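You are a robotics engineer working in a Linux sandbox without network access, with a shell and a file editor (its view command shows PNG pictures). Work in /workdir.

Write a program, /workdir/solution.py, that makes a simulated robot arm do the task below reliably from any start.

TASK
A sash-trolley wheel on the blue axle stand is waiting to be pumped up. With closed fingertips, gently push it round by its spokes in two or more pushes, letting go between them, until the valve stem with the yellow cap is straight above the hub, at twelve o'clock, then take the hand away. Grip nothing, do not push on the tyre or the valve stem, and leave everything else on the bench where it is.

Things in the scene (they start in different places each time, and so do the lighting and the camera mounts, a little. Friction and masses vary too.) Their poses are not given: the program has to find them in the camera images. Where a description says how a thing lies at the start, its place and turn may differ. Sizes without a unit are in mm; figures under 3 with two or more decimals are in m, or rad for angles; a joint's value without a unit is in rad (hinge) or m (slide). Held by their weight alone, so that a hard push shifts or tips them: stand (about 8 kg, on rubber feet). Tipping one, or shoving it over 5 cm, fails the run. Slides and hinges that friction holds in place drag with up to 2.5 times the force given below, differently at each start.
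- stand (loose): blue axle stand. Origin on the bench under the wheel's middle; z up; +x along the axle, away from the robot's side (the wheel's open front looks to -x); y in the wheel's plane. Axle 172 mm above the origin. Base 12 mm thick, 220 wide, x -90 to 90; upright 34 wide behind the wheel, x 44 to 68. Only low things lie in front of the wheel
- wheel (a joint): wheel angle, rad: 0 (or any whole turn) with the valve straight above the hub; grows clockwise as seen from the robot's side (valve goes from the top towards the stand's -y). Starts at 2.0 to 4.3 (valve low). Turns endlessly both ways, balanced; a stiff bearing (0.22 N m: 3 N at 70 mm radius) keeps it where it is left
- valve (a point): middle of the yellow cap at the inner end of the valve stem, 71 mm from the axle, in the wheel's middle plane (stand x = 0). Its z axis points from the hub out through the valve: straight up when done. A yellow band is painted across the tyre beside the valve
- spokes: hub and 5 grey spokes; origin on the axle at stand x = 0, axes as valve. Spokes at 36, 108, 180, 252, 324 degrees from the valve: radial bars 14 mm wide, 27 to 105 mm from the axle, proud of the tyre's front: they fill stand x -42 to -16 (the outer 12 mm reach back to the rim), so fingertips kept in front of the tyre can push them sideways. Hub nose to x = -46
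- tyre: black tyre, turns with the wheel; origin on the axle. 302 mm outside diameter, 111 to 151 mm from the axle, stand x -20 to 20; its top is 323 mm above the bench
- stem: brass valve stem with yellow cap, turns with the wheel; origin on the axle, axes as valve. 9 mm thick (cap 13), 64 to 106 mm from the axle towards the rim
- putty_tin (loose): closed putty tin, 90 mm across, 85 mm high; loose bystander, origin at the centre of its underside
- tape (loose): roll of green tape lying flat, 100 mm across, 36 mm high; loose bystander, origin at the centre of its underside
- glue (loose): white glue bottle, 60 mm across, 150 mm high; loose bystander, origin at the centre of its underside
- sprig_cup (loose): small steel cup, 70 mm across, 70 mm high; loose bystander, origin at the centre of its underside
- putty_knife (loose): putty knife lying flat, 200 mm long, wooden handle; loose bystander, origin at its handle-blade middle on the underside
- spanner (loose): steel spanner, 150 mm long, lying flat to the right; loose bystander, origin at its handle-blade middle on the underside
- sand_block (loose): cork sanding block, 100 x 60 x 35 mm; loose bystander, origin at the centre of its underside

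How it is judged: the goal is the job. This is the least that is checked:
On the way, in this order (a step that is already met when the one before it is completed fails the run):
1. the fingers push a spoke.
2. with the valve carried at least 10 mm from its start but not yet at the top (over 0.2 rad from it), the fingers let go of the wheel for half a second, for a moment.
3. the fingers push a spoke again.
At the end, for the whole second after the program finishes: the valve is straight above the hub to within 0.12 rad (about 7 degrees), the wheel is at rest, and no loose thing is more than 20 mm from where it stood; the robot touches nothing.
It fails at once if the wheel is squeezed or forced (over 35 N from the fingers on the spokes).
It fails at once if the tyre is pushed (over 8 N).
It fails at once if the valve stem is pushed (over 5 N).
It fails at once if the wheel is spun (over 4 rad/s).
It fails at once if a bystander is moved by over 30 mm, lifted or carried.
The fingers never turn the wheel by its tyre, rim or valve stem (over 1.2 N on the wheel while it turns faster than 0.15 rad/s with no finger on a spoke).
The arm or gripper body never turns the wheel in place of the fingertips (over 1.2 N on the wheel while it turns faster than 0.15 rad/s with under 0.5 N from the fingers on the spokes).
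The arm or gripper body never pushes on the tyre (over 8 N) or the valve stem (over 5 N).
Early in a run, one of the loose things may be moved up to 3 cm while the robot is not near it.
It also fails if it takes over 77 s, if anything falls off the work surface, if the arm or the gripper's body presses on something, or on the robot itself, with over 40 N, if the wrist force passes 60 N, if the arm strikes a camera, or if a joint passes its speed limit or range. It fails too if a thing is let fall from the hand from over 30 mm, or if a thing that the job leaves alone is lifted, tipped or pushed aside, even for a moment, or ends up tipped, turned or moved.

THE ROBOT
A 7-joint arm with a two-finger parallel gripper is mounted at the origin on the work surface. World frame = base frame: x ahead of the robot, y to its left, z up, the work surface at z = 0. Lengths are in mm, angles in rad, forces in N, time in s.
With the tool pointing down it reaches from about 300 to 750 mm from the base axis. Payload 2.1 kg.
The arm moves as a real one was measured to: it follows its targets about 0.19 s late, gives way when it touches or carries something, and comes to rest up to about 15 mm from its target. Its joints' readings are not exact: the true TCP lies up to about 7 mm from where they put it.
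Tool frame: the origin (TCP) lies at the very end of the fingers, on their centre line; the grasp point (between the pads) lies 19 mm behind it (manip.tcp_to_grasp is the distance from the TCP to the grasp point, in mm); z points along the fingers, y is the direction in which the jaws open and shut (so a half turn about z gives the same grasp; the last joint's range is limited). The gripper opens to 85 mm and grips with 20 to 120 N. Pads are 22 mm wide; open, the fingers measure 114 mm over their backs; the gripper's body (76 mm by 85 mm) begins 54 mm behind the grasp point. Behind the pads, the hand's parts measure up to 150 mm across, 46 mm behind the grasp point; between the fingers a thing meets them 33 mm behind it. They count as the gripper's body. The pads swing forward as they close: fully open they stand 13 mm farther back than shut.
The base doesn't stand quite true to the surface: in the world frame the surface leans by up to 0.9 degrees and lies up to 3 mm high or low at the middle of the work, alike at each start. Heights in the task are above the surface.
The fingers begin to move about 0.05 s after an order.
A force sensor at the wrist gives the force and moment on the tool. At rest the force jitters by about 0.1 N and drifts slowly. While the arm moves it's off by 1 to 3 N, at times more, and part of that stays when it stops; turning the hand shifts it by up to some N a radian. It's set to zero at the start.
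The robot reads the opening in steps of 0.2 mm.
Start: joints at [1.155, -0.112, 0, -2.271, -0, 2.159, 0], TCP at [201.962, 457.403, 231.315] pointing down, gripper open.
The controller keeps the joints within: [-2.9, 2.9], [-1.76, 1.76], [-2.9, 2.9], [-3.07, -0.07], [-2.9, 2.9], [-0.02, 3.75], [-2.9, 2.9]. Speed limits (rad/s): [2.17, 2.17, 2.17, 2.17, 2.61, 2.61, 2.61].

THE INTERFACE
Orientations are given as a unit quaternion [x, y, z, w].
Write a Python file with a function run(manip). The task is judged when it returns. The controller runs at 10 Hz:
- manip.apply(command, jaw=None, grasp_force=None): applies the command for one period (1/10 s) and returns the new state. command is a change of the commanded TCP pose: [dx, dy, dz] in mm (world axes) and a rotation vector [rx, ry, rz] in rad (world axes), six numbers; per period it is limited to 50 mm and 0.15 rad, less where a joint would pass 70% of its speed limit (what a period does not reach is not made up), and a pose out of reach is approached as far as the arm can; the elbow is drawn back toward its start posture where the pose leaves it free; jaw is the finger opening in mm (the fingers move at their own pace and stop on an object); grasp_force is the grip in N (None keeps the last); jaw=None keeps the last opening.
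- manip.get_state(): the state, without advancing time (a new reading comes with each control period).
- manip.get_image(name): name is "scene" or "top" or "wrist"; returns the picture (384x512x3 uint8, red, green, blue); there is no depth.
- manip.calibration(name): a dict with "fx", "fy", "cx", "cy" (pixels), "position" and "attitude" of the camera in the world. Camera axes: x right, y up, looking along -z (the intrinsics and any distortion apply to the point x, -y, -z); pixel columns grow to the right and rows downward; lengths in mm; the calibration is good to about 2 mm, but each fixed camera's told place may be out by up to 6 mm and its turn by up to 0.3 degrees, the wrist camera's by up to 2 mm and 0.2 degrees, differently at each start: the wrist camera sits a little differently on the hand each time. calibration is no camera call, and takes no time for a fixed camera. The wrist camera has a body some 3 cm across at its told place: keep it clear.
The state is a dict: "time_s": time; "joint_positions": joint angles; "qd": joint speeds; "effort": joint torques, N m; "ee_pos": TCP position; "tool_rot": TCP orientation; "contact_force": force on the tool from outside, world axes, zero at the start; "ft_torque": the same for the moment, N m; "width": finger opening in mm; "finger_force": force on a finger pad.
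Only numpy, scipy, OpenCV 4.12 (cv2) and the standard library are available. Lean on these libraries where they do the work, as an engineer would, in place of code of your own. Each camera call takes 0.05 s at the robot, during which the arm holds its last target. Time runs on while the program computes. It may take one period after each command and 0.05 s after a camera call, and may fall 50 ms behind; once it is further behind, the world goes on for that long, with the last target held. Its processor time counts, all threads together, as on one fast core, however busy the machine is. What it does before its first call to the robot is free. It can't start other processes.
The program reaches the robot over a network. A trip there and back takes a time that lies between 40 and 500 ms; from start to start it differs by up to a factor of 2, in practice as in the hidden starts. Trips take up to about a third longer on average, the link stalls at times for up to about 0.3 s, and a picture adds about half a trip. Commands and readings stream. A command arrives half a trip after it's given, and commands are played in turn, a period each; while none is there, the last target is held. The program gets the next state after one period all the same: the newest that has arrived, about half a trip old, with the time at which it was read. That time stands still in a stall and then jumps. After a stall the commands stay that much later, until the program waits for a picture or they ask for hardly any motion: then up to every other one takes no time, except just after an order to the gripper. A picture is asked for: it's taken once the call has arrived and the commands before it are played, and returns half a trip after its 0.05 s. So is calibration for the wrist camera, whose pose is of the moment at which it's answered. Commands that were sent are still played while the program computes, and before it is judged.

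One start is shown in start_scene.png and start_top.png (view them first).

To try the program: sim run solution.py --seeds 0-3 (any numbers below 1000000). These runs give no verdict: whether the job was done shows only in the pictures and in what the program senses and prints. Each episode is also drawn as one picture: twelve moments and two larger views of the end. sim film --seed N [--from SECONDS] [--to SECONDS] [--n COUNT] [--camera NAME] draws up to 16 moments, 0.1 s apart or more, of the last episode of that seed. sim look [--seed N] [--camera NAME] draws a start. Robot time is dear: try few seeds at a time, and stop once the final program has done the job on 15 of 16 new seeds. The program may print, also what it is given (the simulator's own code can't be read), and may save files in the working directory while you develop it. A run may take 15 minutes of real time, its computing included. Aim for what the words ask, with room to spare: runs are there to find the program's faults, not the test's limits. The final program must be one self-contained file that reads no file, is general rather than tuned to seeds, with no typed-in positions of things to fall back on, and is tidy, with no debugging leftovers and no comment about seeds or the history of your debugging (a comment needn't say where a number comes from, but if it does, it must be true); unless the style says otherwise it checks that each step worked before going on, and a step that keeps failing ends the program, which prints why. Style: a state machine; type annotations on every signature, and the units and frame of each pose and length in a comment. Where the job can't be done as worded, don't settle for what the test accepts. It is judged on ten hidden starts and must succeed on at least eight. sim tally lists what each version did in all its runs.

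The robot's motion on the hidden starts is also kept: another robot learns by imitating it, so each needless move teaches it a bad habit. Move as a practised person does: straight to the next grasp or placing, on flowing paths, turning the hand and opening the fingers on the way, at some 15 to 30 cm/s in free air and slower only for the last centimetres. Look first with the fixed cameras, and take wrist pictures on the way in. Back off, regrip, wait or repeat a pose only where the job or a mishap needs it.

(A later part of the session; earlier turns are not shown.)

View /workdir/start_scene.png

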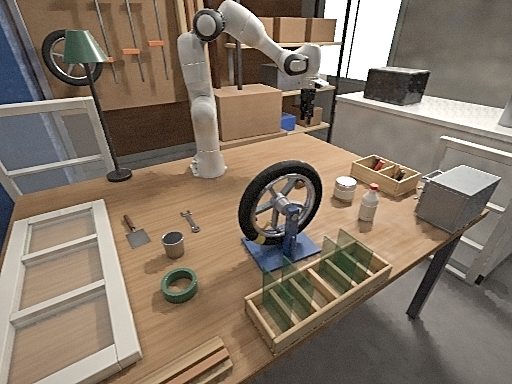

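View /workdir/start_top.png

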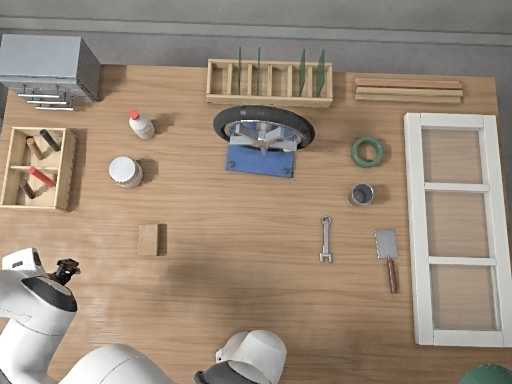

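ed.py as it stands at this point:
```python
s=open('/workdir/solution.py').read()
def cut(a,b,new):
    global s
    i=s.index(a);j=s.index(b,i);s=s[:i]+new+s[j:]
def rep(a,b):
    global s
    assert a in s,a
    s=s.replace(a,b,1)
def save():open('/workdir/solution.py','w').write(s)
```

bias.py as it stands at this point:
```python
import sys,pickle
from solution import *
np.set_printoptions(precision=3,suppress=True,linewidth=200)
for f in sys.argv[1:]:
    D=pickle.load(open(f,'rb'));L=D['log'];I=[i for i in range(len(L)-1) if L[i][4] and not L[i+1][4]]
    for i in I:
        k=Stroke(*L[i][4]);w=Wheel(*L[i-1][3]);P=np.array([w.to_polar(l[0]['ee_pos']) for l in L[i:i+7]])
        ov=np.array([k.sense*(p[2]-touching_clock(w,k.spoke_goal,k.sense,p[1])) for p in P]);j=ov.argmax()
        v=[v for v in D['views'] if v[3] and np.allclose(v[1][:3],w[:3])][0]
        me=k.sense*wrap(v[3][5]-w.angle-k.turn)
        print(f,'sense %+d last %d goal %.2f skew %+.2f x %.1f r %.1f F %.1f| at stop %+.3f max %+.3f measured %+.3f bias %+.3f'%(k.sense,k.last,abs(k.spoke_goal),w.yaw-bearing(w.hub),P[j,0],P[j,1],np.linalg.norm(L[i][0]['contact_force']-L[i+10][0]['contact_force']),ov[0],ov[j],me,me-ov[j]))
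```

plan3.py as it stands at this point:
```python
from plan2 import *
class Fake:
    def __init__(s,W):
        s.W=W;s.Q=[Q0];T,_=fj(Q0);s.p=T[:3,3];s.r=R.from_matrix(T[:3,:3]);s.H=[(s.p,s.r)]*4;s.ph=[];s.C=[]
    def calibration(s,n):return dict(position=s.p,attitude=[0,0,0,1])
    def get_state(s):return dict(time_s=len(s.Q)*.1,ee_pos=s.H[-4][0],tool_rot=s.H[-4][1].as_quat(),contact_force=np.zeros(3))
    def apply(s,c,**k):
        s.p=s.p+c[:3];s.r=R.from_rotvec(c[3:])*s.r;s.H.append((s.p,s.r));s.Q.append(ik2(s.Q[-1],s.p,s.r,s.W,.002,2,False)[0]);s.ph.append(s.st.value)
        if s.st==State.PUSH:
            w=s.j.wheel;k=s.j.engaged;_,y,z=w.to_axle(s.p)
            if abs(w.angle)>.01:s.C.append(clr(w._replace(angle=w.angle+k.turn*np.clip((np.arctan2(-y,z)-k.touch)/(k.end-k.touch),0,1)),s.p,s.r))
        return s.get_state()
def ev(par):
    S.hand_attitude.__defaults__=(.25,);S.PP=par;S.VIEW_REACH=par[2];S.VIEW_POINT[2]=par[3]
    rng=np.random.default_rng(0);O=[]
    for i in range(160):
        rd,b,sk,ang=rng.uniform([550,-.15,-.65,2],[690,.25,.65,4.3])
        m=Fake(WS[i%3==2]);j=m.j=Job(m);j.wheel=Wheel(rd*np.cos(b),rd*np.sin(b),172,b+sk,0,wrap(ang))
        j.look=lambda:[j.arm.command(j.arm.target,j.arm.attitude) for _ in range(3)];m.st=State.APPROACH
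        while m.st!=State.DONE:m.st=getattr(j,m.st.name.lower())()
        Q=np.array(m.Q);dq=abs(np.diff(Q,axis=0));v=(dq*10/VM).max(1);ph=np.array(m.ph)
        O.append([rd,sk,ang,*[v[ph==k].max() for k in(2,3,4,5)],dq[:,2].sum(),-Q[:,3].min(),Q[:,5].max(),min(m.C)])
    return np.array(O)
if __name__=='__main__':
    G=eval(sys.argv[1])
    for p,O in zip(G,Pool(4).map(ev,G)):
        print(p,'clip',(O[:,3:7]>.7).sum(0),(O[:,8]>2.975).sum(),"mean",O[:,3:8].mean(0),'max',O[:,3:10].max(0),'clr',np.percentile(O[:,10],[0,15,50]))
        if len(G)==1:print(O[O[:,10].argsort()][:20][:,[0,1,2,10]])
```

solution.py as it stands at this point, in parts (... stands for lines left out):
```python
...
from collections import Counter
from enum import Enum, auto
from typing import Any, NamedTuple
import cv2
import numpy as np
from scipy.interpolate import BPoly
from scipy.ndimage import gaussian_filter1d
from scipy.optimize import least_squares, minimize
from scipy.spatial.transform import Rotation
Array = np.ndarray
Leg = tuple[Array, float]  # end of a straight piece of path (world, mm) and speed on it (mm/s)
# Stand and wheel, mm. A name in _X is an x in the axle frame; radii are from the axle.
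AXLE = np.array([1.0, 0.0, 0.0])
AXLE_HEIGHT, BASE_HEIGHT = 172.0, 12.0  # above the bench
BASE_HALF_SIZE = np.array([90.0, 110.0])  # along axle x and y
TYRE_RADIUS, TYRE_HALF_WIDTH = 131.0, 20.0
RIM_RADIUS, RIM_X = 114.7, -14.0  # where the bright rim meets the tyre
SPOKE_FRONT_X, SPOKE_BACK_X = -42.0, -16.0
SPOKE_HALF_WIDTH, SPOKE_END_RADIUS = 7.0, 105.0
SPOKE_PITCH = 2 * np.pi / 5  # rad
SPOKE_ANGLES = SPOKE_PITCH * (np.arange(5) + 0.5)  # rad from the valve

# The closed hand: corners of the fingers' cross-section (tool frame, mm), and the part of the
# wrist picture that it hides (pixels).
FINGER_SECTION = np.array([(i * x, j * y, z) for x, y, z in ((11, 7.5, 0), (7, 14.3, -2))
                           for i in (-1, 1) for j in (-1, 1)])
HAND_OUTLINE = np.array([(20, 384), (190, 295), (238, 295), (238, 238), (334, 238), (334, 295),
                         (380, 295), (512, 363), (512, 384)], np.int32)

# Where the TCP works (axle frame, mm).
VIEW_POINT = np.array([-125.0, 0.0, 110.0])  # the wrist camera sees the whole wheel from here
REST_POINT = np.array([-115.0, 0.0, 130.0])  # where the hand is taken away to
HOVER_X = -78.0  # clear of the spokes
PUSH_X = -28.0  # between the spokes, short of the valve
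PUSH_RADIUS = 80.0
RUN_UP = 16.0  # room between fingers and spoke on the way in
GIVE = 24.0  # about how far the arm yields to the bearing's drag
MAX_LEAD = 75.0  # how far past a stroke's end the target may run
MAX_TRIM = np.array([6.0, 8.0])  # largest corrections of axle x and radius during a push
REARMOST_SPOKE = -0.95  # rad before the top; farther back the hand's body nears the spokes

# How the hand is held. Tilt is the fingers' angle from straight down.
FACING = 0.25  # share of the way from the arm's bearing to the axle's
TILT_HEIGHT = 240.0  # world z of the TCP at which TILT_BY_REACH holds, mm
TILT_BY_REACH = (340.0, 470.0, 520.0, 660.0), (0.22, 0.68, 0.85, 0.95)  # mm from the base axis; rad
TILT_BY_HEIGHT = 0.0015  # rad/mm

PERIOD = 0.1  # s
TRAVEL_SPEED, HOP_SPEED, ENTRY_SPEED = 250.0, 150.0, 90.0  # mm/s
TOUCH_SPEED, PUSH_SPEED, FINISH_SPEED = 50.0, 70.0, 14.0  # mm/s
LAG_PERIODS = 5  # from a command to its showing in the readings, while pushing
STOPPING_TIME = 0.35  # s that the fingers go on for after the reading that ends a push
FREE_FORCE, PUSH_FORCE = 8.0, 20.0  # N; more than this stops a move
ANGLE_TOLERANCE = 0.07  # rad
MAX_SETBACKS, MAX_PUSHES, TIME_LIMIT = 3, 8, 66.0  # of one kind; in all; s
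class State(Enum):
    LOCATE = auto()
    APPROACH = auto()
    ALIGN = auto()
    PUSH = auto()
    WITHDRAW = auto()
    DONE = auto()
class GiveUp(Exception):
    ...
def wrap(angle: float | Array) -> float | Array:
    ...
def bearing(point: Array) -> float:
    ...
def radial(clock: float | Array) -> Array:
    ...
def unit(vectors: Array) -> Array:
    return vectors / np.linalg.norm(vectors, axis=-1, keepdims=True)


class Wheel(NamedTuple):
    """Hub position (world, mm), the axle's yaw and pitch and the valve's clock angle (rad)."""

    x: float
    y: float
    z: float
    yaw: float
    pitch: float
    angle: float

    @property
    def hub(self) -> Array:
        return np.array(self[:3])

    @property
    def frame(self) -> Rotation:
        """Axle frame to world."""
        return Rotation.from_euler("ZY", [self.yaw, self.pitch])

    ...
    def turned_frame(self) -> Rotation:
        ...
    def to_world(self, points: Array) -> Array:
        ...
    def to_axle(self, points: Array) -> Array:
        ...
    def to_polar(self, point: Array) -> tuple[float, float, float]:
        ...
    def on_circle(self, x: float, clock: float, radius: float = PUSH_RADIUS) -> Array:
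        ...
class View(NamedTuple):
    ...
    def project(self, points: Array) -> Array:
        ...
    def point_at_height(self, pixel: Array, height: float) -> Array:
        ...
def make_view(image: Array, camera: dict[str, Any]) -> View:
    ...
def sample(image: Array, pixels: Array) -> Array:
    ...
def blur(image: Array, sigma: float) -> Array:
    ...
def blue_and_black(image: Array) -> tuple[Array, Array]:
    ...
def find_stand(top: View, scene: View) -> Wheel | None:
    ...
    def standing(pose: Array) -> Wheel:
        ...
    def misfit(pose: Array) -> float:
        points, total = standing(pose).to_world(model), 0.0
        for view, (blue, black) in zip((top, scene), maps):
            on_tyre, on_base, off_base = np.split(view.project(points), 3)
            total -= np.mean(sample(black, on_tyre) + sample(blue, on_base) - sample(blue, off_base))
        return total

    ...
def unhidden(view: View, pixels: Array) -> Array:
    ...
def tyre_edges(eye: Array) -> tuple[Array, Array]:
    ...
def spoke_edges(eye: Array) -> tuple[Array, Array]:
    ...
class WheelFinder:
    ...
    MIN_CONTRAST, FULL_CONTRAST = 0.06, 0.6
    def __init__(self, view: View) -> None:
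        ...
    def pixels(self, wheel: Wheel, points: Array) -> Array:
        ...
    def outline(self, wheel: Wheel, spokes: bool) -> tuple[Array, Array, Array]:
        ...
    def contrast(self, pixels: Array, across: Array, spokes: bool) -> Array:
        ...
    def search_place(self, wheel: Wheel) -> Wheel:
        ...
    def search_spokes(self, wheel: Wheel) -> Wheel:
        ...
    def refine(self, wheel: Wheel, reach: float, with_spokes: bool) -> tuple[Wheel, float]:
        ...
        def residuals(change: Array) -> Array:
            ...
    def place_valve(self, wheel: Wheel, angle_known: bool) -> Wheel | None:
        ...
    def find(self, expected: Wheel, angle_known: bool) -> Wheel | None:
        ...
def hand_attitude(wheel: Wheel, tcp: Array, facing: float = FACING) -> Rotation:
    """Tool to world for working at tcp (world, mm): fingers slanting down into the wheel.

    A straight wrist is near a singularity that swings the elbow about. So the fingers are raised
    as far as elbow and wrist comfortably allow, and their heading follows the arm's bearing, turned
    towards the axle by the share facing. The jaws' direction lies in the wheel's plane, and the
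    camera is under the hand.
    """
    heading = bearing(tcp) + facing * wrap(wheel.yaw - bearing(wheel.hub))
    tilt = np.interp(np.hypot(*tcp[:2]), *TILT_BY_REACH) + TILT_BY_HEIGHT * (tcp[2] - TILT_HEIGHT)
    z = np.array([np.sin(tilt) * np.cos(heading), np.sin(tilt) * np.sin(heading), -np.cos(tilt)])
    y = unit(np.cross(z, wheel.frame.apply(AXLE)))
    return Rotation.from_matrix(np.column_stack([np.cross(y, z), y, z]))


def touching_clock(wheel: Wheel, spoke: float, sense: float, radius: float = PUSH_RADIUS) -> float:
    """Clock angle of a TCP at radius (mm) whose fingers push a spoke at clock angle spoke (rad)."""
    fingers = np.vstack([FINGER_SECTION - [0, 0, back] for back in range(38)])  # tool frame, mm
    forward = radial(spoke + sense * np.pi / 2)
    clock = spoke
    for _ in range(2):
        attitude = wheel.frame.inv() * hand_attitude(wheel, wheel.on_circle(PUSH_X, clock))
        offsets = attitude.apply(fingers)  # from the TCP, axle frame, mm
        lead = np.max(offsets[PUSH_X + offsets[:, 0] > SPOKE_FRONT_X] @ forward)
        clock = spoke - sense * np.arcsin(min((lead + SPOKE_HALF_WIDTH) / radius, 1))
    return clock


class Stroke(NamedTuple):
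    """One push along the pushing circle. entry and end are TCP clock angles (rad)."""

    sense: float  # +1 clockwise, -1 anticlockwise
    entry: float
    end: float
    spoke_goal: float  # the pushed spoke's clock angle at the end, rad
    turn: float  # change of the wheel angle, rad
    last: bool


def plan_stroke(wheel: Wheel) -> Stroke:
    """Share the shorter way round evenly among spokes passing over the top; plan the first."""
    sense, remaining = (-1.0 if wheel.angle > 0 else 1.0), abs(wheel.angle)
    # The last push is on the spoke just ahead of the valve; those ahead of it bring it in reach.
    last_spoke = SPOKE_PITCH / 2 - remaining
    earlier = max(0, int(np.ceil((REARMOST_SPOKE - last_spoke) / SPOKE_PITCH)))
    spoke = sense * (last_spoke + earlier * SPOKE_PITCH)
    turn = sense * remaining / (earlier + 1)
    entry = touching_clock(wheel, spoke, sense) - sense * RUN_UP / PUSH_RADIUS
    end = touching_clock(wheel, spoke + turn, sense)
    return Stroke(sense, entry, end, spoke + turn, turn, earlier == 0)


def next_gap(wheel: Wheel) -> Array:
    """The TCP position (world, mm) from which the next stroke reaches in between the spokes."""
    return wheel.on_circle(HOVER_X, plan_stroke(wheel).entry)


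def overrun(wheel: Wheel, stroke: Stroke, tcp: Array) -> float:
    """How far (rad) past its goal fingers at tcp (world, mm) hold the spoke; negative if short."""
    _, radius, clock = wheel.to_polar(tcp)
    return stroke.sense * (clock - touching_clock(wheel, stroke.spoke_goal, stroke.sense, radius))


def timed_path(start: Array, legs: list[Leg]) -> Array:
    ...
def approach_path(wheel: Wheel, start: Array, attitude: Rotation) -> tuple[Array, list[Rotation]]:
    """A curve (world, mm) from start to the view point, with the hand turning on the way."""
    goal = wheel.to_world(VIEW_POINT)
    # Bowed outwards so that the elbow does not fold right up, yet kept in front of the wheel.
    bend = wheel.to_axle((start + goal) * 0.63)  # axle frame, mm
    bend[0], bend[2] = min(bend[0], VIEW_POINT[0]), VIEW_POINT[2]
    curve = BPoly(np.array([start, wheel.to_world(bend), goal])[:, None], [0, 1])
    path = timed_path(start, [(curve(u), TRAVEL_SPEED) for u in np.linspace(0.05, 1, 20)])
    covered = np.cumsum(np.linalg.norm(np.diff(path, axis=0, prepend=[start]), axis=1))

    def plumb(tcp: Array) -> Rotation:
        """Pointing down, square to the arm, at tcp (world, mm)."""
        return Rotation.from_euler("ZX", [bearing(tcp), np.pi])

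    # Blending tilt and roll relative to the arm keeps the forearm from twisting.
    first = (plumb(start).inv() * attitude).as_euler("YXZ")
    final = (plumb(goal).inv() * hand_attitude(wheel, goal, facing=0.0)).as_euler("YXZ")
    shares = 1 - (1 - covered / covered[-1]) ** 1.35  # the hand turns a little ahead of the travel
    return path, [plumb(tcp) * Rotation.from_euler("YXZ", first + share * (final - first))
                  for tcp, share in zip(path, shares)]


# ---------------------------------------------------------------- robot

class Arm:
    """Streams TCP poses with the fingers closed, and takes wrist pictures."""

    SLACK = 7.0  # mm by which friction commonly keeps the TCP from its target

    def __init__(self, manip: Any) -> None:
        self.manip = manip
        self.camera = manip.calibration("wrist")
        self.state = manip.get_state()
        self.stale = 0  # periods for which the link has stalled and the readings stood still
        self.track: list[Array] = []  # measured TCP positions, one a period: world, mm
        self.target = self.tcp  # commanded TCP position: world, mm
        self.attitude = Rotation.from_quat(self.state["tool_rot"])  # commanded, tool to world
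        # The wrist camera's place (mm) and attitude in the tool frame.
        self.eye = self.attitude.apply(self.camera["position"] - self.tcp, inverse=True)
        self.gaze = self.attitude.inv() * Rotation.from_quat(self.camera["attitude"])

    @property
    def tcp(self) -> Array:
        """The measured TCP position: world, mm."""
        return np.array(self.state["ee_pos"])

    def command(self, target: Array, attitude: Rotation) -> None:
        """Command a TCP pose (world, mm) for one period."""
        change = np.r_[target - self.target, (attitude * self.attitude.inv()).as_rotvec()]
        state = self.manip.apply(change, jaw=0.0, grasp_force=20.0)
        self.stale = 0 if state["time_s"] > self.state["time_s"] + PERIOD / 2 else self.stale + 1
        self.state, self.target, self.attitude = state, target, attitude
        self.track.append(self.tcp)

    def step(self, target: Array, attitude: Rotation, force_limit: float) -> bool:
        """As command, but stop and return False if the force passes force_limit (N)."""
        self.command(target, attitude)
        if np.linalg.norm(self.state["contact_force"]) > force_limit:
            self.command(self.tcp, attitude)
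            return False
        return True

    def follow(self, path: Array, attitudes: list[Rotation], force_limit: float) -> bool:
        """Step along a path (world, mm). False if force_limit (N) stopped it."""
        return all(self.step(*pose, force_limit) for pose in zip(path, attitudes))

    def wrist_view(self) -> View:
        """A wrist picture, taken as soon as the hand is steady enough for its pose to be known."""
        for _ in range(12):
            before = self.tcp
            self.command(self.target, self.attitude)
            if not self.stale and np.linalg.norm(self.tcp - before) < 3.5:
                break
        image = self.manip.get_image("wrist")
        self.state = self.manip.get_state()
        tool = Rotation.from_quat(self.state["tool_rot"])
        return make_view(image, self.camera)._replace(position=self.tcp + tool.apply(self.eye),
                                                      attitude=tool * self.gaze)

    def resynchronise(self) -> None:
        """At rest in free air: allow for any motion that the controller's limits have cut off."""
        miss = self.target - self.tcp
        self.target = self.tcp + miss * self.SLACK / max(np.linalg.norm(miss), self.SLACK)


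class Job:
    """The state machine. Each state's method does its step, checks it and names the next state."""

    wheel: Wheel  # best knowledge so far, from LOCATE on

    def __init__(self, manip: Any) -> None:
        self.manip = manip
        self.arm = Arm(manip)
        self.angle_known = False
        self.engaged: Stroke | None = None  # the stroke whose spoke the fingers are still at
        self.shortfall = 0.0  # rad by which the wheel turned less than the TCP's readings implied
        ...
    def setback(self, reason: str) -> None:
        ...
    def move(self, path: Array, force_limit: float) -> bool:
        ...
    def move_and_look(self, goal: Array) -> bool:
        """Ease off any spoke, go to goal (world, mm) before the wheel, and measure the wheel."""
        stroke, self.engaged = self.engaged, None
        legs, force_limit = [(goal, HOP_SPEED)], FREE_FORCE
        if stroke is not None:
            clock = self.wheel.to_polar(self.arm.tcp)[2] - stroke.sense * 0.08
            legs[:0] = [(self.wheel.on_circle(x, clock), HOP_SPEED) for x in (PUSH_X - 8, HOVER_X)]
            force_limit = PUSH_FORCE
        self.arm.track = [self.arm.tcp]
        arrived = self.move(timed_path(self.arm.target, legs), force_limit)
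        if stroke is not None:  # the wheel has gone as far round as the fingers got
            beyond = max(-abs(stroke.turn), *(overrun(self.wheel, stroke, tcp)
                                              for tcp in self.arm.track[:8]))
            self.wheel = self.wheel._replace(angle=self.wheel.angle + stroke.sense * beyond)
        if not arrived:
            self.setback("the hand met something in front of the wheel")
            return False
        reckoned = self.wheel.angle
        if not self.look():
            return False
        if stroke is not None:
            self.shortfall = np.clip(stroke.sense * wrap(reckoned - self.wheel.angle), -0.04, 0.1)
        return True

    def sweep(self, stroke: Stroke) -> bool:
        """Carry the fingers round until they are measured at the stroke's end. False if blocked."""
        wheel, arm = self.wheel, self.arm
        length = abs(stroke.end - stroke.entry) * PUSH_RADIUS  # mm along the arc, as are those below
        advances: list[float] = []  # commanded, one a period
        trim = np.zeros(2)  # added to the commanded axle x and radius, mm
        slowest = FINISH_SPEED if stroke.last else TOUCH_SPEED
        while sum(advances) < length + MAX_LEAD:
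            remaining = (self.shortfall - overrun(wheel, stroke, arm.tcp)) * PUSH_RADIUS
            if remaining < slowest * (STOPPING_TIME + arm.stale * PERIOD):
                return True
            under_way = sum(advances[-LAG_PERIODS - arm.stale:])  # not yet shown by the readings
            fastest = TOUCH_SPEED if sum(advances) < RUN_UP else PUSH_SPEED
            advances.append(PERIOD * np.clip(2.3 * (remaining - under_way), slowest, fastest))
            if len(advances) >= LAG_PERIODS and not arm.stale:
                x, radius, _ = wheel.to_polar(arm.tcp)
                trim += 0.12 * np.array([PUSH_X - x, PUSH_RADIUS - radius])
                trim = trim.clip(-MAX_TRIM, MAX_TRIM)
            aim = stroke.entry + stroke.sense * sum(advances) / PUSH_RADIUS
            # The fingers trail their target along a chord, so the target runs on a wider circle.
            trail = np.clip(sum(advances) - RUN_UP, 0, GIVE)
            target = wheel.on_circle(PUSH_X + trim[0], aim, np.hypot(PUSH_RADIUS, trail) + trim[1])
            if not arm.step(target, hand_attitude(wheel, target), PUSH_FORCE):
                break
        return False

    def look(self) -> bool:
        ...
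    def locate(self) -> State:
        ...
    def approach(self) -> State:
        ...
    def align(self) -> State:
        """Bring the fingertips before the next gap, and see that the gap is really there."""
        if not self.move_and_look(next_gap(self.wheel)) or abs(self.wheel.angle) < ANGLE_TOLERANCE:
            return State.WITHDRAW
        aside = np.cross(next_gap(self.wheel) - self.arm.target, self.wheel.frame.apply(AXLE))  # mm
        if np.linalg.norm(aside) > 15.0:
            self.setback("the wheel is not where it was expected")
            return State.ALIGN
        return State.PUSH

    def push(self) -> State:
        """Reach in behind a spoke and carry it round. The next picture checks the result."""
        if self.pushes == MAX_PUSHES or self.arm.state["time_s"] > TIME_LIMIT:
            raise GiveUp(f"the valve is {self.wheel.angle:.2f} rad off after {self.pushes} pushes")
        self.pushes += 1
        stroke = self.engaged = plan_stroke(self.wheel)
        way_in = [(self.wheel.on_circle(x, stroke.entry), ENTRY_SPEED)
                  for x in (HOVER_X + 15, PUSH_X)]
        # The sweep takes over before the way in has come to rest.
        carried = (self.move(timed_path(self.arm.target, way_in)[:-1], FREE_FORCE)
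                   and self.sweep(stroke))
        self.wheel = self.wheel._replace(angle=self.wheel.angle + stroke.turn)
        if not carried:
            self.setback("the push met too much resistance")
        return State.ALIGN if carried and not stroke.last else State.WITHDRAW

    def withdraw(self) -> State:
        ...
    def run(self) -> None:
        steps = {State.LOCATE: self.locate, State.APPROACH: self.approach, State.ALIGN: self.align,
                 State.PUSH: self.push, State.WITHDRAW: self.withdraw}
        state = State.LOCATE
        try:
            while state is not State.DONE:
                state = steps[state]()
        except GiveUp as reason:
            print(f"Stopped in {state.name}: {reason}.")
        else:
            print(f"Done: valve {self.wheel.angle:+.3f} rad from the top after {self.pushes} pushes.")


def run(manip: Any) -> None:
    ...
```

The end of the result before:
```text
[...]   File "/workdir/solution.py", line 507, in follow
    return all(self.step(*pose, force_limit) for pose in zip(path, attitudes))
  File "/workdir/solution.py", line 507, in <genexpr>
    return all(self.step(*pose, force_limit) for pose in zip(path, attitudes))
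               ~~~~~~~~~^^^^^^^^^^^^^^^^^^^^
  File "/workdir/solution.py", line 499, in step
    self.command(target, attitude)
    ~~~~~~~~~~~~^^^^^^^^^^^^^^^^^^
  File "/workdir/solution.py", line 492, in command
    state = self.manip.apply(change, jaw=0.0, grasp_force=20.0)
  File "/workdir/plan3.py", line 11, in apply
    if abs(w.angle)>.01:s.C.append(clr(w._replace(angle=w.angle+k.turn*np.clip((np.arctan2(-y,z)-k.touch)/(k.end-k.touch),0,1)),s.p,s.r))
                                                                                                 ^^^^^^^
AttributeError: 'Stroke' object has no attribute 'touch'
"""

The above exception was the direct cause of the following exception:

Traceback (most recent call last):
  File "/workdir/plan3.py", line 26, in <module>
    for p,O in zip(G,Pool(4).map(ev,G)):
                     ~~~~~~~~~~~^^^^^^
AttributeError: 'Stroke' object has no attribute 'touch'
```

```bash
cd /workdir; python3 - <<'E'
from ed import *
rep("SPOKE_HALF_WIDTH, SPOKE_END_RADIUS = 7.0, 105.0","SPOKE_HALF_WIDTH = 7.0")
rep("    last: bool\n","    to_follow: int  # strokes planned after this one\n")
cut("def plan_stroke","def overrun",'''def plan_stroke(wheel: Wheel, like: Stroke | None = None) -> Stroke:
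    """Share the shorter way round evenly among spokes passing over the top; plan the first.

    Given like, keep its sense and spoke, so that noise in the angle cannot overturn a close choice.
    """
    sense = like.sense if like else -np.copysign(1.0, wrap(wheel.angle))
    remaining = (-sense * wheel.angle) % (2 * np.pi)
    # The last push is on the spoke just ahead of the valve; those ahead of it bring it in reach.
    last_spoke = SPOKE_PITCH / 2 - remaining
    # Starting on the side away from the arm brings the knuckles nearer to the spokes.
    rearmost = REARMOST_SPOKE + SKEW_ALLOWANCE * max(0.0, -sense * wheel.skew)
    needed = max(0, int(np.ceil((rearmost - last_spoke) / SPOKE_PITCH)))
    to_follow = like.to_follow if like else needed
    spoke = sense * (last_spoke + to_follow * SPOKE_PITCH)
    turn = sense * remaining / (to_follow + 1)
    entry = touching_clock(wheel, spoke, sense) - sense * RUN_UP / PUSH_RADIUS
    end = touching_clock(wheel, spoke + turn, sense)
    return Stroke(sense, entry, end, spoke + turn, turn, to_follow)


''')
rep("facing * wrap(wheel.yaw - bearing(wheel.hub))","facing * wheel.skew")
rep('''    @property
    def frame(''','''    @property
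    def skew(self) -> float:
        """The axle's yaw relative to the line from the robot's base to the hub, rad."""
        return wrap(self.yaw - bearing(self.hub))

    @property
    def frame(''')
rep("\n\n# How the hand is held","\nSKEW_ALLOWANCE = 0.6  # rad by which that limit moves up per rad of adverse skew\n\n# How the hand is held")
rep("FINISH_SPEED if stroke.last else TOUCH_SPEED","TOUCH_SPEED if stroke.to_follow else FINISH_SPEED")
rep("carried and not stroke.last","carried and stroke.to_follow")
cut("        if not self.move_and_look(next_gap","        if np.linalg.norm(aside)",'''        expected, stroke = self.wheel, plan_stroke(self.wheel)
        seen = self.move_and_look(expected.on_circle(HOVER_X, stroke.entry))
        if not seen or abs(self.wheel.angle) < ANGLE_TOLERANCE:
            return State.WITHDRAW
        as_expected = abs(wrap(self.wheel.angle - expected.angle)) < ANGLE_TOLERANCE
        self.stroke = plan_stroke(self.wheel, stroke if as_expected else None)
        gap = self.wheel.on_circle(HOVER_X, self.stroke.entry)  # world, mm
        aside = np.cross(gap - self.arm.target, self.wheel.frame.apply(AXLE))  # world, mm
''')
rep("self.engaged = plan_stroke(self.wheel)","self.engaged = self.stroke")
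rep("from LOCATE on\n","from LOCATE on\n    stroke: Stroke  # the push that ALIGN has made ready\n")
rep("  # mm along the arc, as are those below","  # lengths along the arc: mm")
rep("            on_tyre, on_base, off_base = np.split(view.project(points), 3)\n            total -= np.mean(sample(black, on_tyre) + sample(blue, on_base) - sample(blue, off_base))","            on_tyre, on_base, beside = np.split(view.project(points), 3)\n            total -= np.mean(sample(black, on_tyre) + sample(blue, on_base) - sample(blue, beside))")
rep("rad from the top after {self.pushes} pushes.\")","rad from the top, {self.pushes} pushes.\")")
save()
E
sed -i 's/w.angle+k.turn\*np.clip((np.arctan2(-y,z)-k.touch)\/(k.end-k.touch),0,1)/w.angle+k.turn+k.sense*max(-abs(k.turn),overrun(w,k,pp))/; s/),s.p,s.r))/),pp,s.r))/; s/_,y,z=w.to_axle(s.p)/x,_,c=w.to_polar(s.p);pp=w.on_circle(min(x+3,-25),c,72)/; s/S.PP=par/S.SKEW_ALLOWANCE=par[0]/' plan3.py; python3 plan3.py "[(0,0,0,110)]" & python3 plan3.py "[(0.6,0,0,110)]" > o.txt; wait; cat o.txt
```

```text
(0, 0, 0, 110) clip [2 4 0 9] 31 mean [0.4  0.35 0.16 0.38 1.75] max [0.76 1.15 0.6  2.75 4.51 3.07 3.68] clr [0.   0.27 3.62]
[[561.76   0.37   2.55   0.  ]
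 [618.02   0.56   2.82   0.  ]
 [586.24   0.5    2.52   0.  ]
 [552.06   0.63   4.2    0.  ]
 [550.9    0.62   3.36   0.  ]
 [630.88   0.6    2.17   0.  ]
 [606.91  -0.59   3.89   0.  ]
 [561.01  -0.29   3.62   0.  ]
 [574.24   0.6    3.65   0.  ]
 [627.15  -0.56   3.78   0.  ]
 [561.39   0.57   2.6    0.  ]
 [555.69   0.58   2.37   0.  ]
 [600.8    0.58   2.46   0.  ]
 [551.7    0.28   3.49   0.  ]
 [605.19   0.55   2.35   0.  ]
 [675.55  -0.6    3.64   0.  ]
 [553.53  -0.34   3.68   0.  ]
 [646.24  -0.5    3.54   0.  ]
 [550.86   0.23   3.51   0.  ]
 [561.72   0.56   3.09   0.  ]]
(0.6, 0, 0, 110) clip [2 5 0 9] 31 mean [0.4  0.36 0.17 0.38 1.76] max [0.76 1.15 0.6  2.75 4.51 3.07 3.68] clr [0.   0.78 4.18]
[[561.76   0.37   2.55   0.  ]
 [552.06   0.63   4.2    0.  ]
 [586.24   0.5    2.52   0.  ]
 [606.91  -0.59   3.89   0.  ]
 [550.9    0.62   3.36   0.  ]
 [630.88   0.6    2.17   0.  ]
 [605.19   0.55   2.35   0.  ]
 [555.69   0.58   2.37   0.  ]
 [600.8    0.58   2.46   0.  ]
 [551.7    0.28   3.49   0.  ]
 [574.24   0.6    3.65   0.  ]
 [561.39   0.57   2.6    0.  ]
 [553.53  -0.34   3.68   0.  ]
 [561.72   0.56   3.09   0.  ]
 [550.86   0.23   3.51   0.  ]
 [553.96   0.22   3.49   0.06]
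 [606.64  -0.53   3.33   0.29]
 [636.83   0.58   3.06   0.29]
 [551.69  -0.41   4.23   0.31]
 [618.02   0.56   2.82   0.37]]
```

```bash
cd /workdir; python3 - <<'E'
from ed import *
rep("SKEW_ALLOWANCE = 0.6","SKEW_ALLOWANCE = 0.8")
rep("HAND_OUTLINE =","KNUCKLE = np.array([19.5, 0.0, -46.0])\nHAND_OUTLINE =")
cut("# The closed hand","FINGER_SECTION =","# The closed hand: corners of the fingers' cross-section and the knuckle that comes nearest to the\n# wheel (tool frame, mm), and the part of the wrist picture that the hand hides (pixels).\n")
rep("PUSH_RADIUS = 80.0","SHALLOWEST_X = -33.0  # still gives the fingertips a hold on a spoke's side\nKNUCKLE_ROOM = 6.0  # wanted between knuckle and spokes\nPUSH_RADIUS = 80.0")
rep("    entry: float\n","    x: float  # the TCP's axle x, mm\n    entry: float\n")
rep("    entry = touching_clock(wheel, spoke, sense) - sense * RUN_UP / PUSH_RADIUS\n",'''    touch = touching_clock(wheel, spoke, sense)
    attitude = wheel.frame.inv() * hand_attitude(wheel, wheel.on_circle(PUSH_X, touch))
    x = np.clip(SPOKE_FRONT_X - KNUCKLE_ROOM - attitude.apply(KNUCKLE)[0], SHALLOWEST_X, PUSH_X)
    entry = touch - sense * RUN_UP / PUSH_RADIUS
''')
rep("Stroke(sense, entry","Stroke(sense, x, entry")
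rep("for x in (PUSH_X - 8, HOVER_X)]","\n                        for x in (stroke.x - 8, HOVER_X)]")
rep("HOP_SPEED) \n","HOP_SPEED)\n")
rep("[PUSH_X - x,","[stroke.x - x,")
rep("target = wheel.on_circle(PUSH_X + trim[0], aim, np.hypot(PUSH_RADIUS, trail) + trim[1])","wider = np.hypot(PUSH_RADIUS, trail)\n            target = wheel.on_circle(stroke.x + trim[0], aim, wider + trim[1])")
rep("(HOVER_X + 15, PUSH_X)","(HOVER_X + 15, stroke.x)")
save()
E
sed -i 's/min(x+3,-25)/min(x,k.x)+3/' plan3.py; python3 plan3.py "[(0.8,0,0,110)]" | head -9
cat solution.py tail.py > dev.py; cp dev.py dev2.py; cat >> dev2.py <<'E'
_pv=WheelFinder.place_valve
def _y(s,w,k):
    o=SPOKE_PITCH*(w.yaw<0);r=_pv(s,w._replace(angle=w.angle-o),k);return r and r._replace(angle=wrap(r.angle+o))
WheelFinder.place_valve=_y
E
rm d/r_*; sim run dev2.py --seeds 3,4 | grep -v drawn; sed -i 's/k.last/k.to_follow==0/' bias.py; python3 bias.py d/r_*
```

```text
(0.8, 0, 0, 110) clip [2 3 0 9] 31 mean [0.4  0.35 0.17 0.38 1.75] max [0.76 1.06 0.61 2.66 4.48 3.07 3.67] clr [2.05 3.   4.43]
[[550.9    0.62   3.36   2.05]
 [574.24   0.6    3.65   2.13]
 [551.7    0.28   3.49   2.19]
 [550.86   0.23   3.51   2.34]
 [553.96   0.22   3.49   2.43]
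 [570.83   0.51   3.89   2.56]
 [561.72   0.56   3.09   2.83]
 [608.15  -0.64   2.84   2.83]
seed 3: ran (18.97 s, 0.15 s of it while the program computed)
  peaks (forces smoothed over 0.04 s; joint_speed as a share of its limit): {'wrist_N': 6.93, 'joint_speed': 0.45}
  printed:
    t3.8 m0.95 [639.27  -9.86 174.86   0.39   0.01   2.47] d [22.57 -4.93  2.86 -0.02  0.01  2.47] err [-4.7   2.25 -4.72]
    t5.6 m0.90 [637.5  -10.13 175.74   0.39  -0.     2.46] d [-1.77 -0.27  0.88 -0.   -0.01 -0.01] err [-3.56  4.04 -3.74]
    t10.8 m0.93 [639.15 -10.13 175.07   0.39   0.01   1.29] d [ 1.65 -0.   -0.67  0.01  0.01  0.05] err [-2.4   6.74 -2.28]
    t17.2 m0.96 [637.94  -9.64 173.49   0.39   0.    -0.01] d [-1.21  0.49 -1.58 -0.   -0.01  0.05] err [ 6.21 -2.33 -3.57]
    Done: valve -0.012 rad from the top, 2 pushes.
    skew 0.41 depth [-27.62 -26.89 -25.58] r [72.05 76.92 79.87] F [5.59 7.2 ] q3 travel 1.5 q4 -3.00 q6 3.59
    d/r_637_-9.pkl
seed 4: ran (22.25 s, 0.16 s of it while the program computed)
  peaks (forces smoothed over 0.04 s; joint_speed as a share of its limit): {'wrist_N': 5.69, 'joint_speed': 0.37}
  printed:
    t3.7 m0.88 [659.83 -36.77 173.75  -0.62   0.    -2.42] d [27.01 -4.68  1.75  0.01  0.   -2.42] err [-2.96 -1.99 -4.39]
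    t5.6 m0.89 [660.07 -37.58 174.49  -0.62  -0.    -2.42] d [ 0.24 -0.81  0.74  0.   -0.   -0.  ] err [-5.7  -0.71 -4.29]
    t10.2 m0.85 [660.41 -37.68 173.96  -0.62   0.    -1.63] d [ 0.33 -0.1  -0.53 -0.    0.   -0.01] err [-3.38 -3.4  -2.31]
    t14.9 m0.93 [660.76 -38.26 174.27  -0.62   0.    -0.85] d [ 0.35 -0.57  0.31  0.    0.   -0.04] err [-2.93 -6.2  -3.34]
    t20.5 m0.93 [660.65 -38.55 173.86  -0.62  -0.01   0.01] d [-0.11 -0.3  -0.41 -0.   -0.01 -0.04] err [ 5.79  4.31 -3.47]
    Done: valve +0.011 rad from the top, 3 pushes.
    skew -0.56 depth [-84.17 -27.6  -24.32] r [70.46 76.99 81.16] F [5.93 7.95] q3 travel 1.8 q4 -2.89 q6 3.60
    d/r_660_-38.pkl
2 run
d/r_637_-9.pkl sense -1 last 0 goal 0.66 skew +0.40 x -25.9 r 78.8 F 4.7| at stop -0.196 max -0.012 measured -0.059 bias -0.047
d/r_637_-9.pkl sense -1 last 1 goal 0.63 skew +0.41 x -26.8 r 80.4 F 4.7| at stop -0.016 max +0.063 measured +0.012 bias -0.051
d/r_660_-38.pkl sense +1 last 0 goal 1.53 skew -0.56 x -25.6 r 79.2 F 4.9| at stop -0.198 max -0.002 measured -0.011 bias -0.008
d/r_660_-38.pkl sense +1 last 0 goal 1.07 skew -0.56 x -25.2 r 79.1 F 5.4| at stop -0.193 max -0.001 measured -0.042 bias -0.041
d/r_660_-38.pkl sense +1 last 1 goal 0.63 skew -0.56 x -27.9 r 80.0 F 4.4| at stop -0.009 max +0.047 measured +0.011 bias -0.036
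```

```bash
cd /workdir; awk 'length>100{print FNR": "length}' solution.py; python3 - <<'E'
import ast,re
s=open('solution.py').read();t=ast.parse(s)
for n in ast.walk(t):
    if isinstance(n,ast.FunctionDef) and (n.returns is None or any(a.annotation is None and a.arg!='self' for a in n.args.args)):print('unannotated',n.name)
print('once:',[w for w in set(re.findall(r'\b[A-Z_]{4,}\b',s)+re.findall(r'def (\w+)',s)) if len(re.findall(r'\b'+w+r'\b',s))==1])
E
sim run solution.py --seeds 100-115 | tee fin.txt | grep -v -e drawn -e printed: | sed 's/peaks.*limit)://'; python3 - <<'E'
import re,cv2,numpy as np
F=re.findall(r'picture: (\S+)',open('fin.txt').read())
O=[cv2.resize(cv2.imread(f)[675+50:675+340,600+110:600+500],None,fx=1.3,fy=1.3) for f in F]
cv2.imwrite('a.png',np.vstack([np.hstack(O[i:i+4]) for i in range(0,len(O)//4*4,4)]));print(len(F))
E
sim tally
```

View /workdir/a.png

```text
once: ['INTER_LINEAR', 'BORDER_REPLICATE', 'CC_STAT_AREA']
seed 100: ran (17.22 s, 0.21 s of it while the program computed)
   {'wrist_N': 10.09, 'joint_speed': 0.46}
    Trying again: the wheel is not where it was expected.
    Done: valve +0.011 rad from the top, 2 pushes.
seed 101: ran (21.42 s, 0.2 s of it while the program computed)
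   {'wrist_N': 11.21, 'joint_speed': 0.59}
    Done: valve +0.054 rad from the top, 3 pushes.
seed 102: ran (17.17 s, 0.21 s of it while the program computed)
   {'wrist_N': 12.55, 'joint_speed': 0.52}
    Done: valve -0.004 rad from the top, 2 pushes.
seed 103: ran (21.27 s, 0.21 s of it while the program computed)
   {'wrist_N': 6.88, 'joint_speed': 0.39}
    Done: valve -0.008 rad from the top, 3 pushes.
seed 104: ran (18.71 s, 0.2 s of it while the program computed)
   {'wrist_N': 10.74, 'joint_speed': 0.32}
    Done: valve -0.018 rad from the top, 2 pushes.
seed 105: ran (22.87 s, 0.25 s of it while the program computed)
   {'wrist_N': 11.8, 'joint_speed': 0.36}
    Done: valve -0.034 rad from the top, 3 pushes.
seed 106: ran (17.44 s, 0.15 s of it while the program computed)
   {'wrist_N': 7.6, 'joint_speed': 0.35}
    Done: valve -0.002 rad from the top, 2 pushes.
seed 107: ran (22.72 s, 0.32 s of it while the program computed)
   {'wrist_N': 8.6, 'joint_speed': 0.36}
    Trying again: the wheel is not where it was expected.
    Done: valve +0.031 rad from the top, 3 pushes.
seed 108: ran (18.63 s, 0.05 s of it while the program computed)
   {'wrist_N': 12.56, 'joint_speed': 0.37}
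    Done: valve +0.010 rad from the top, 2 pushes.
seed 109: ran (18.43 s, 0.15 s of it while the program computed)
   {'wrist_N': 9.24, 'joint_speed': 0.32}
    Done: valve -0.001 rad from the top, 2 pushes.
seed 110: ran (23.34 s, 0.05 s of it while the program computed)
   {'wrist_N': 9.33, 'joint_speed': 0.45}
    Trying again: the wheel is not where it was expected.
    Done: valve +0.004 rad from the top, 3 pushes.
seed 111: ran (18.44 s, 0.2 s of it while the program computed)
   {'wrist_N': 9.6, 'joint_speed': 0.61}
    Done: valve +0.011 rad from the top, 2 pushes.
seed 112: ran (18.23 s, 0.15 s of it while the program computed)
   {'wrist_N': 7.2, 'joint_speed': 0.33}
    Done: valve -0.019 rad from the top, 2 pushes.
seed 113: ran (23.47 s, 0.2 s of it while the program computed)
   {'wrist_N': 8.94, 'joint_speed': 0.37}
    Done: valve +0.002 rad from the top, 3 pushes.
seed 114: ran (23.84 s, 0.33 s of it while the program computed)
   {'wrist_N': 7.98, 'joint_speed': 0.65}
    Trying again: the wheel is not where it was expected.
    Done: valve +0.005 rad from the top, 3 pushes.
seed 115: ran (18.33 s, 0.21 s of it while the program computed)
   {'wrist_N': 9.46, 'joint_speed': 0.49}
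    Done: valve +0.012 rad from the top, 2 pushes.
16 run
16
version 1, cap.py: 6 runs, on seeds 0-5; peak wrist force 0 N, highest fall 0 mm, largest shift of a thing to be left alone 0 mm
version 2, t1.py: 4 runs, on seeds 2-5; peak wrist force 3 N, highest fall 0 mm, largest shift of a thing to be left alone 0 mm
version 3, dev.py: 3 runs, on seeds 3-5; peak wrist force 10 N, highest fall 0 mm, largest shift of a thing to be left alone 0 mm
version 4, dev.py: 4 runs, on seeds 2-5; peak wrist force 0 N, highest fall 0 mm, largest shift of a thing to be left alone 0 mm
version 5, dev.py: 3 runs, on seeds 3-5; peak wrist force 8 N, highest fall 0 mm, largest shift of a thing to be left alone 0 mm
version 6, dev.py: 8 runs, on seeds 6-13; peak wrist force 13 N, highest fall 0 mm, largest shift of a thing to be left alone 0 mm
version 7, dev.py: 4 runs, on seeds 0-1,4,11; peak wrist force 12 N, highest fall 0 mm, largest shift of a thing to be left alone 0 mm
version 8, dev2.py: 2 runs, on seeds 7,10; peak wrist force 9 N, highest fall 0 mm, largest shift of a thing to be left alone 0 mm
version 9, dev2.py: 2 runs, on seeds 3-4; peak wrist force 7 N, highest fall 0 mm, largest shift of a thing to be left alone 0 mm
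version 10, solution.py as it stands: 16 runs, on seeds 100-115; peak wrist force 13 N, highest fall 0 mm, largest shift of a thing to be left alone 0 mm
```

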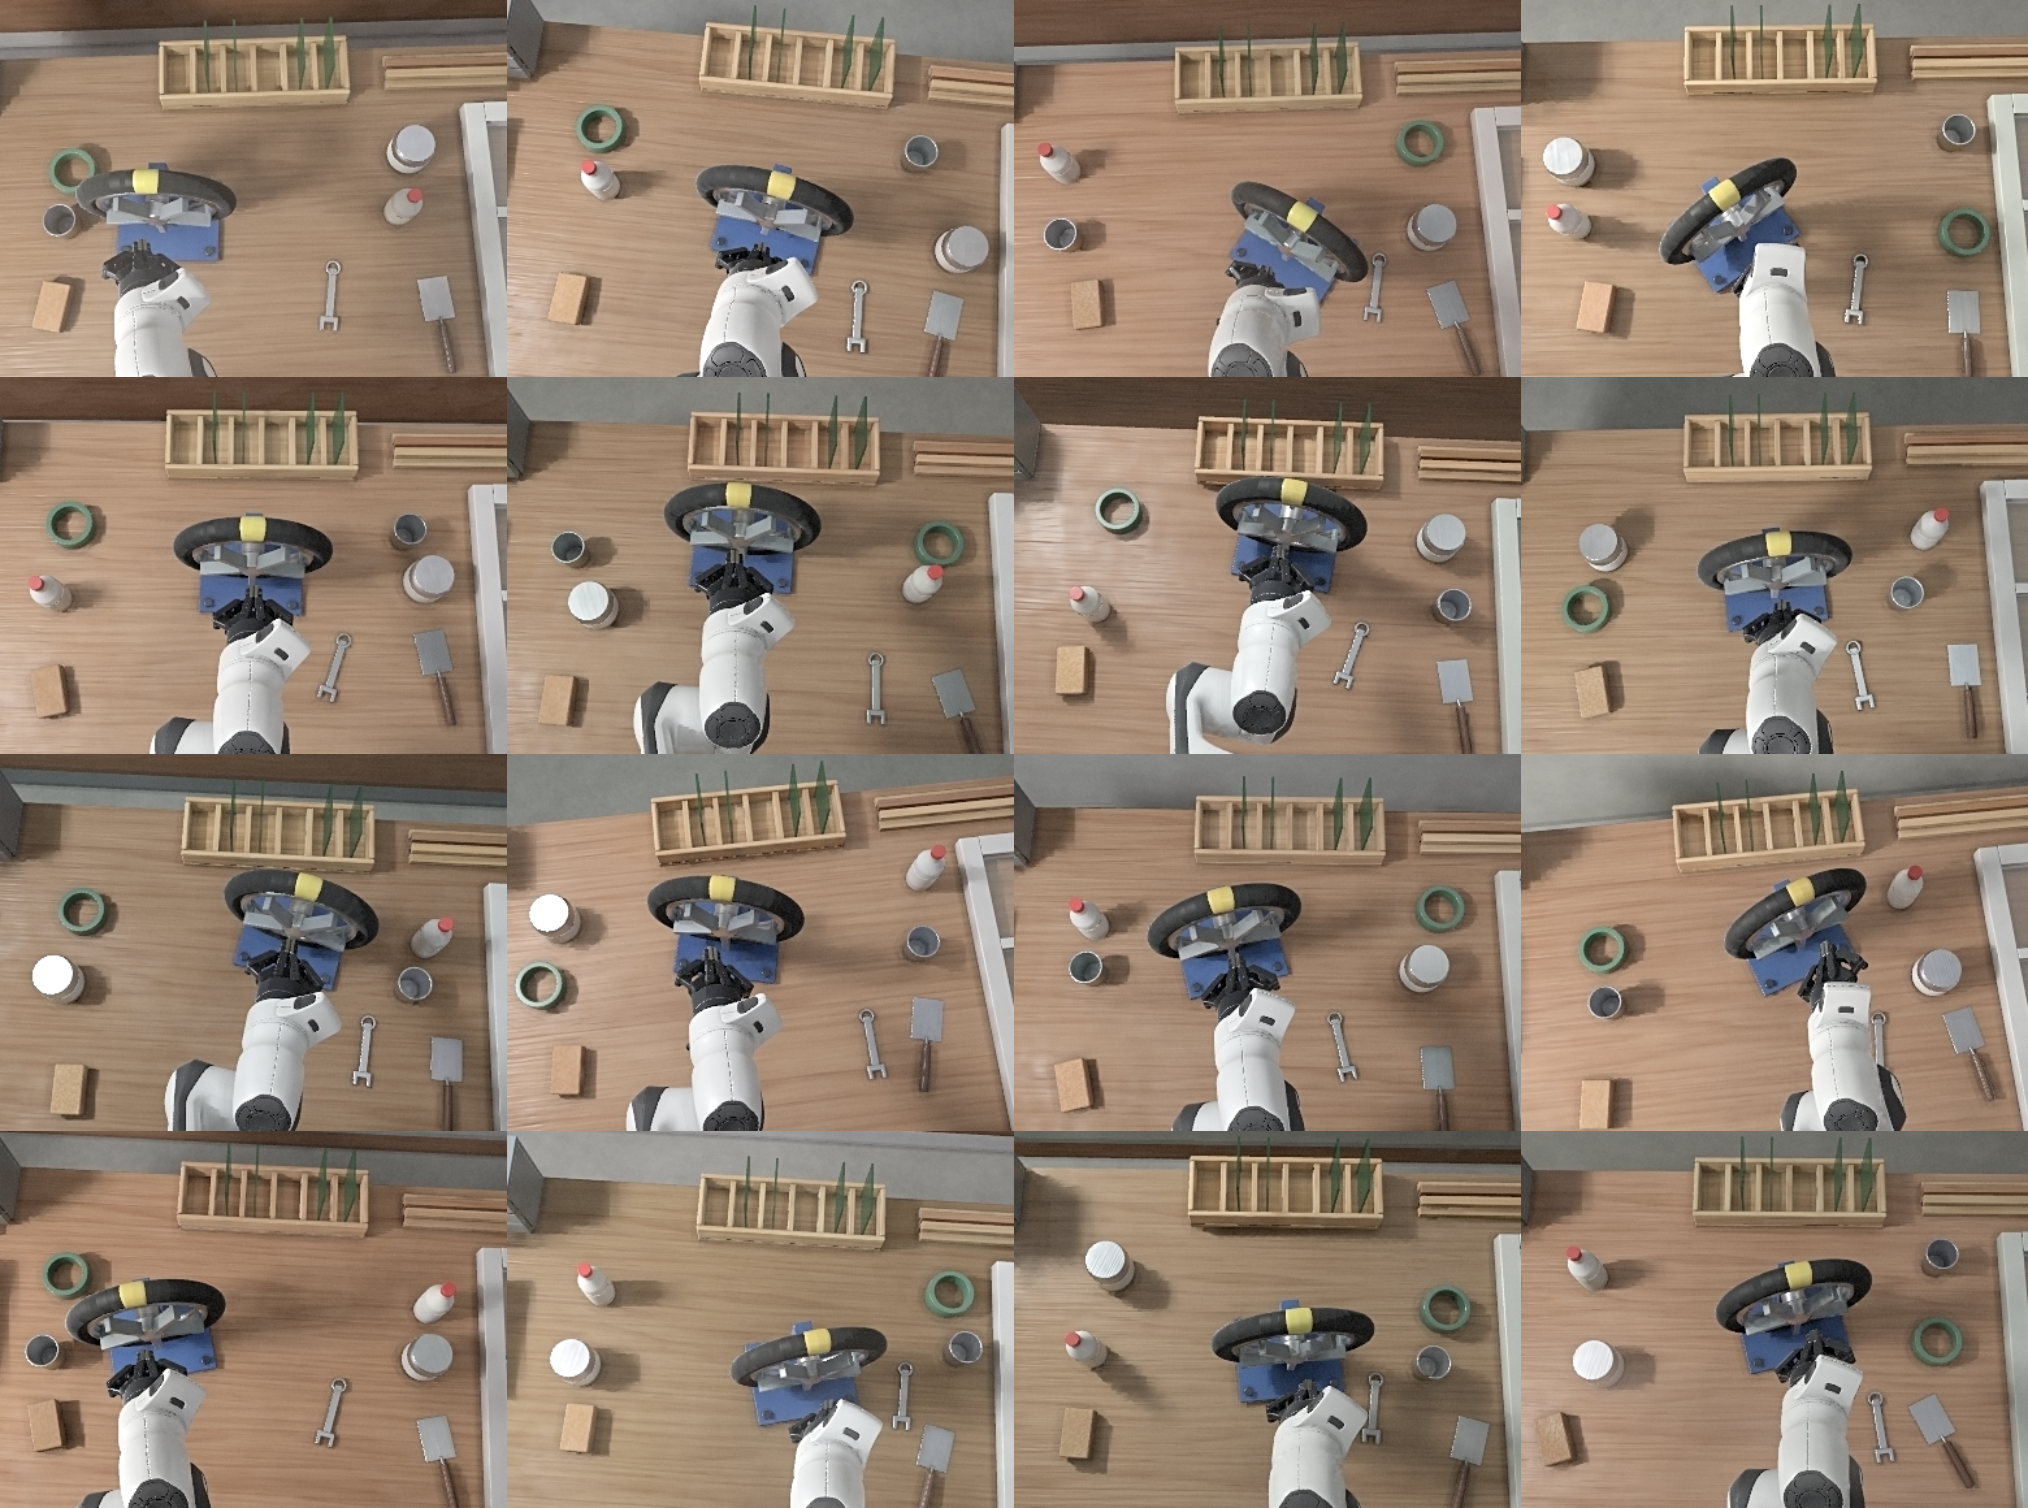

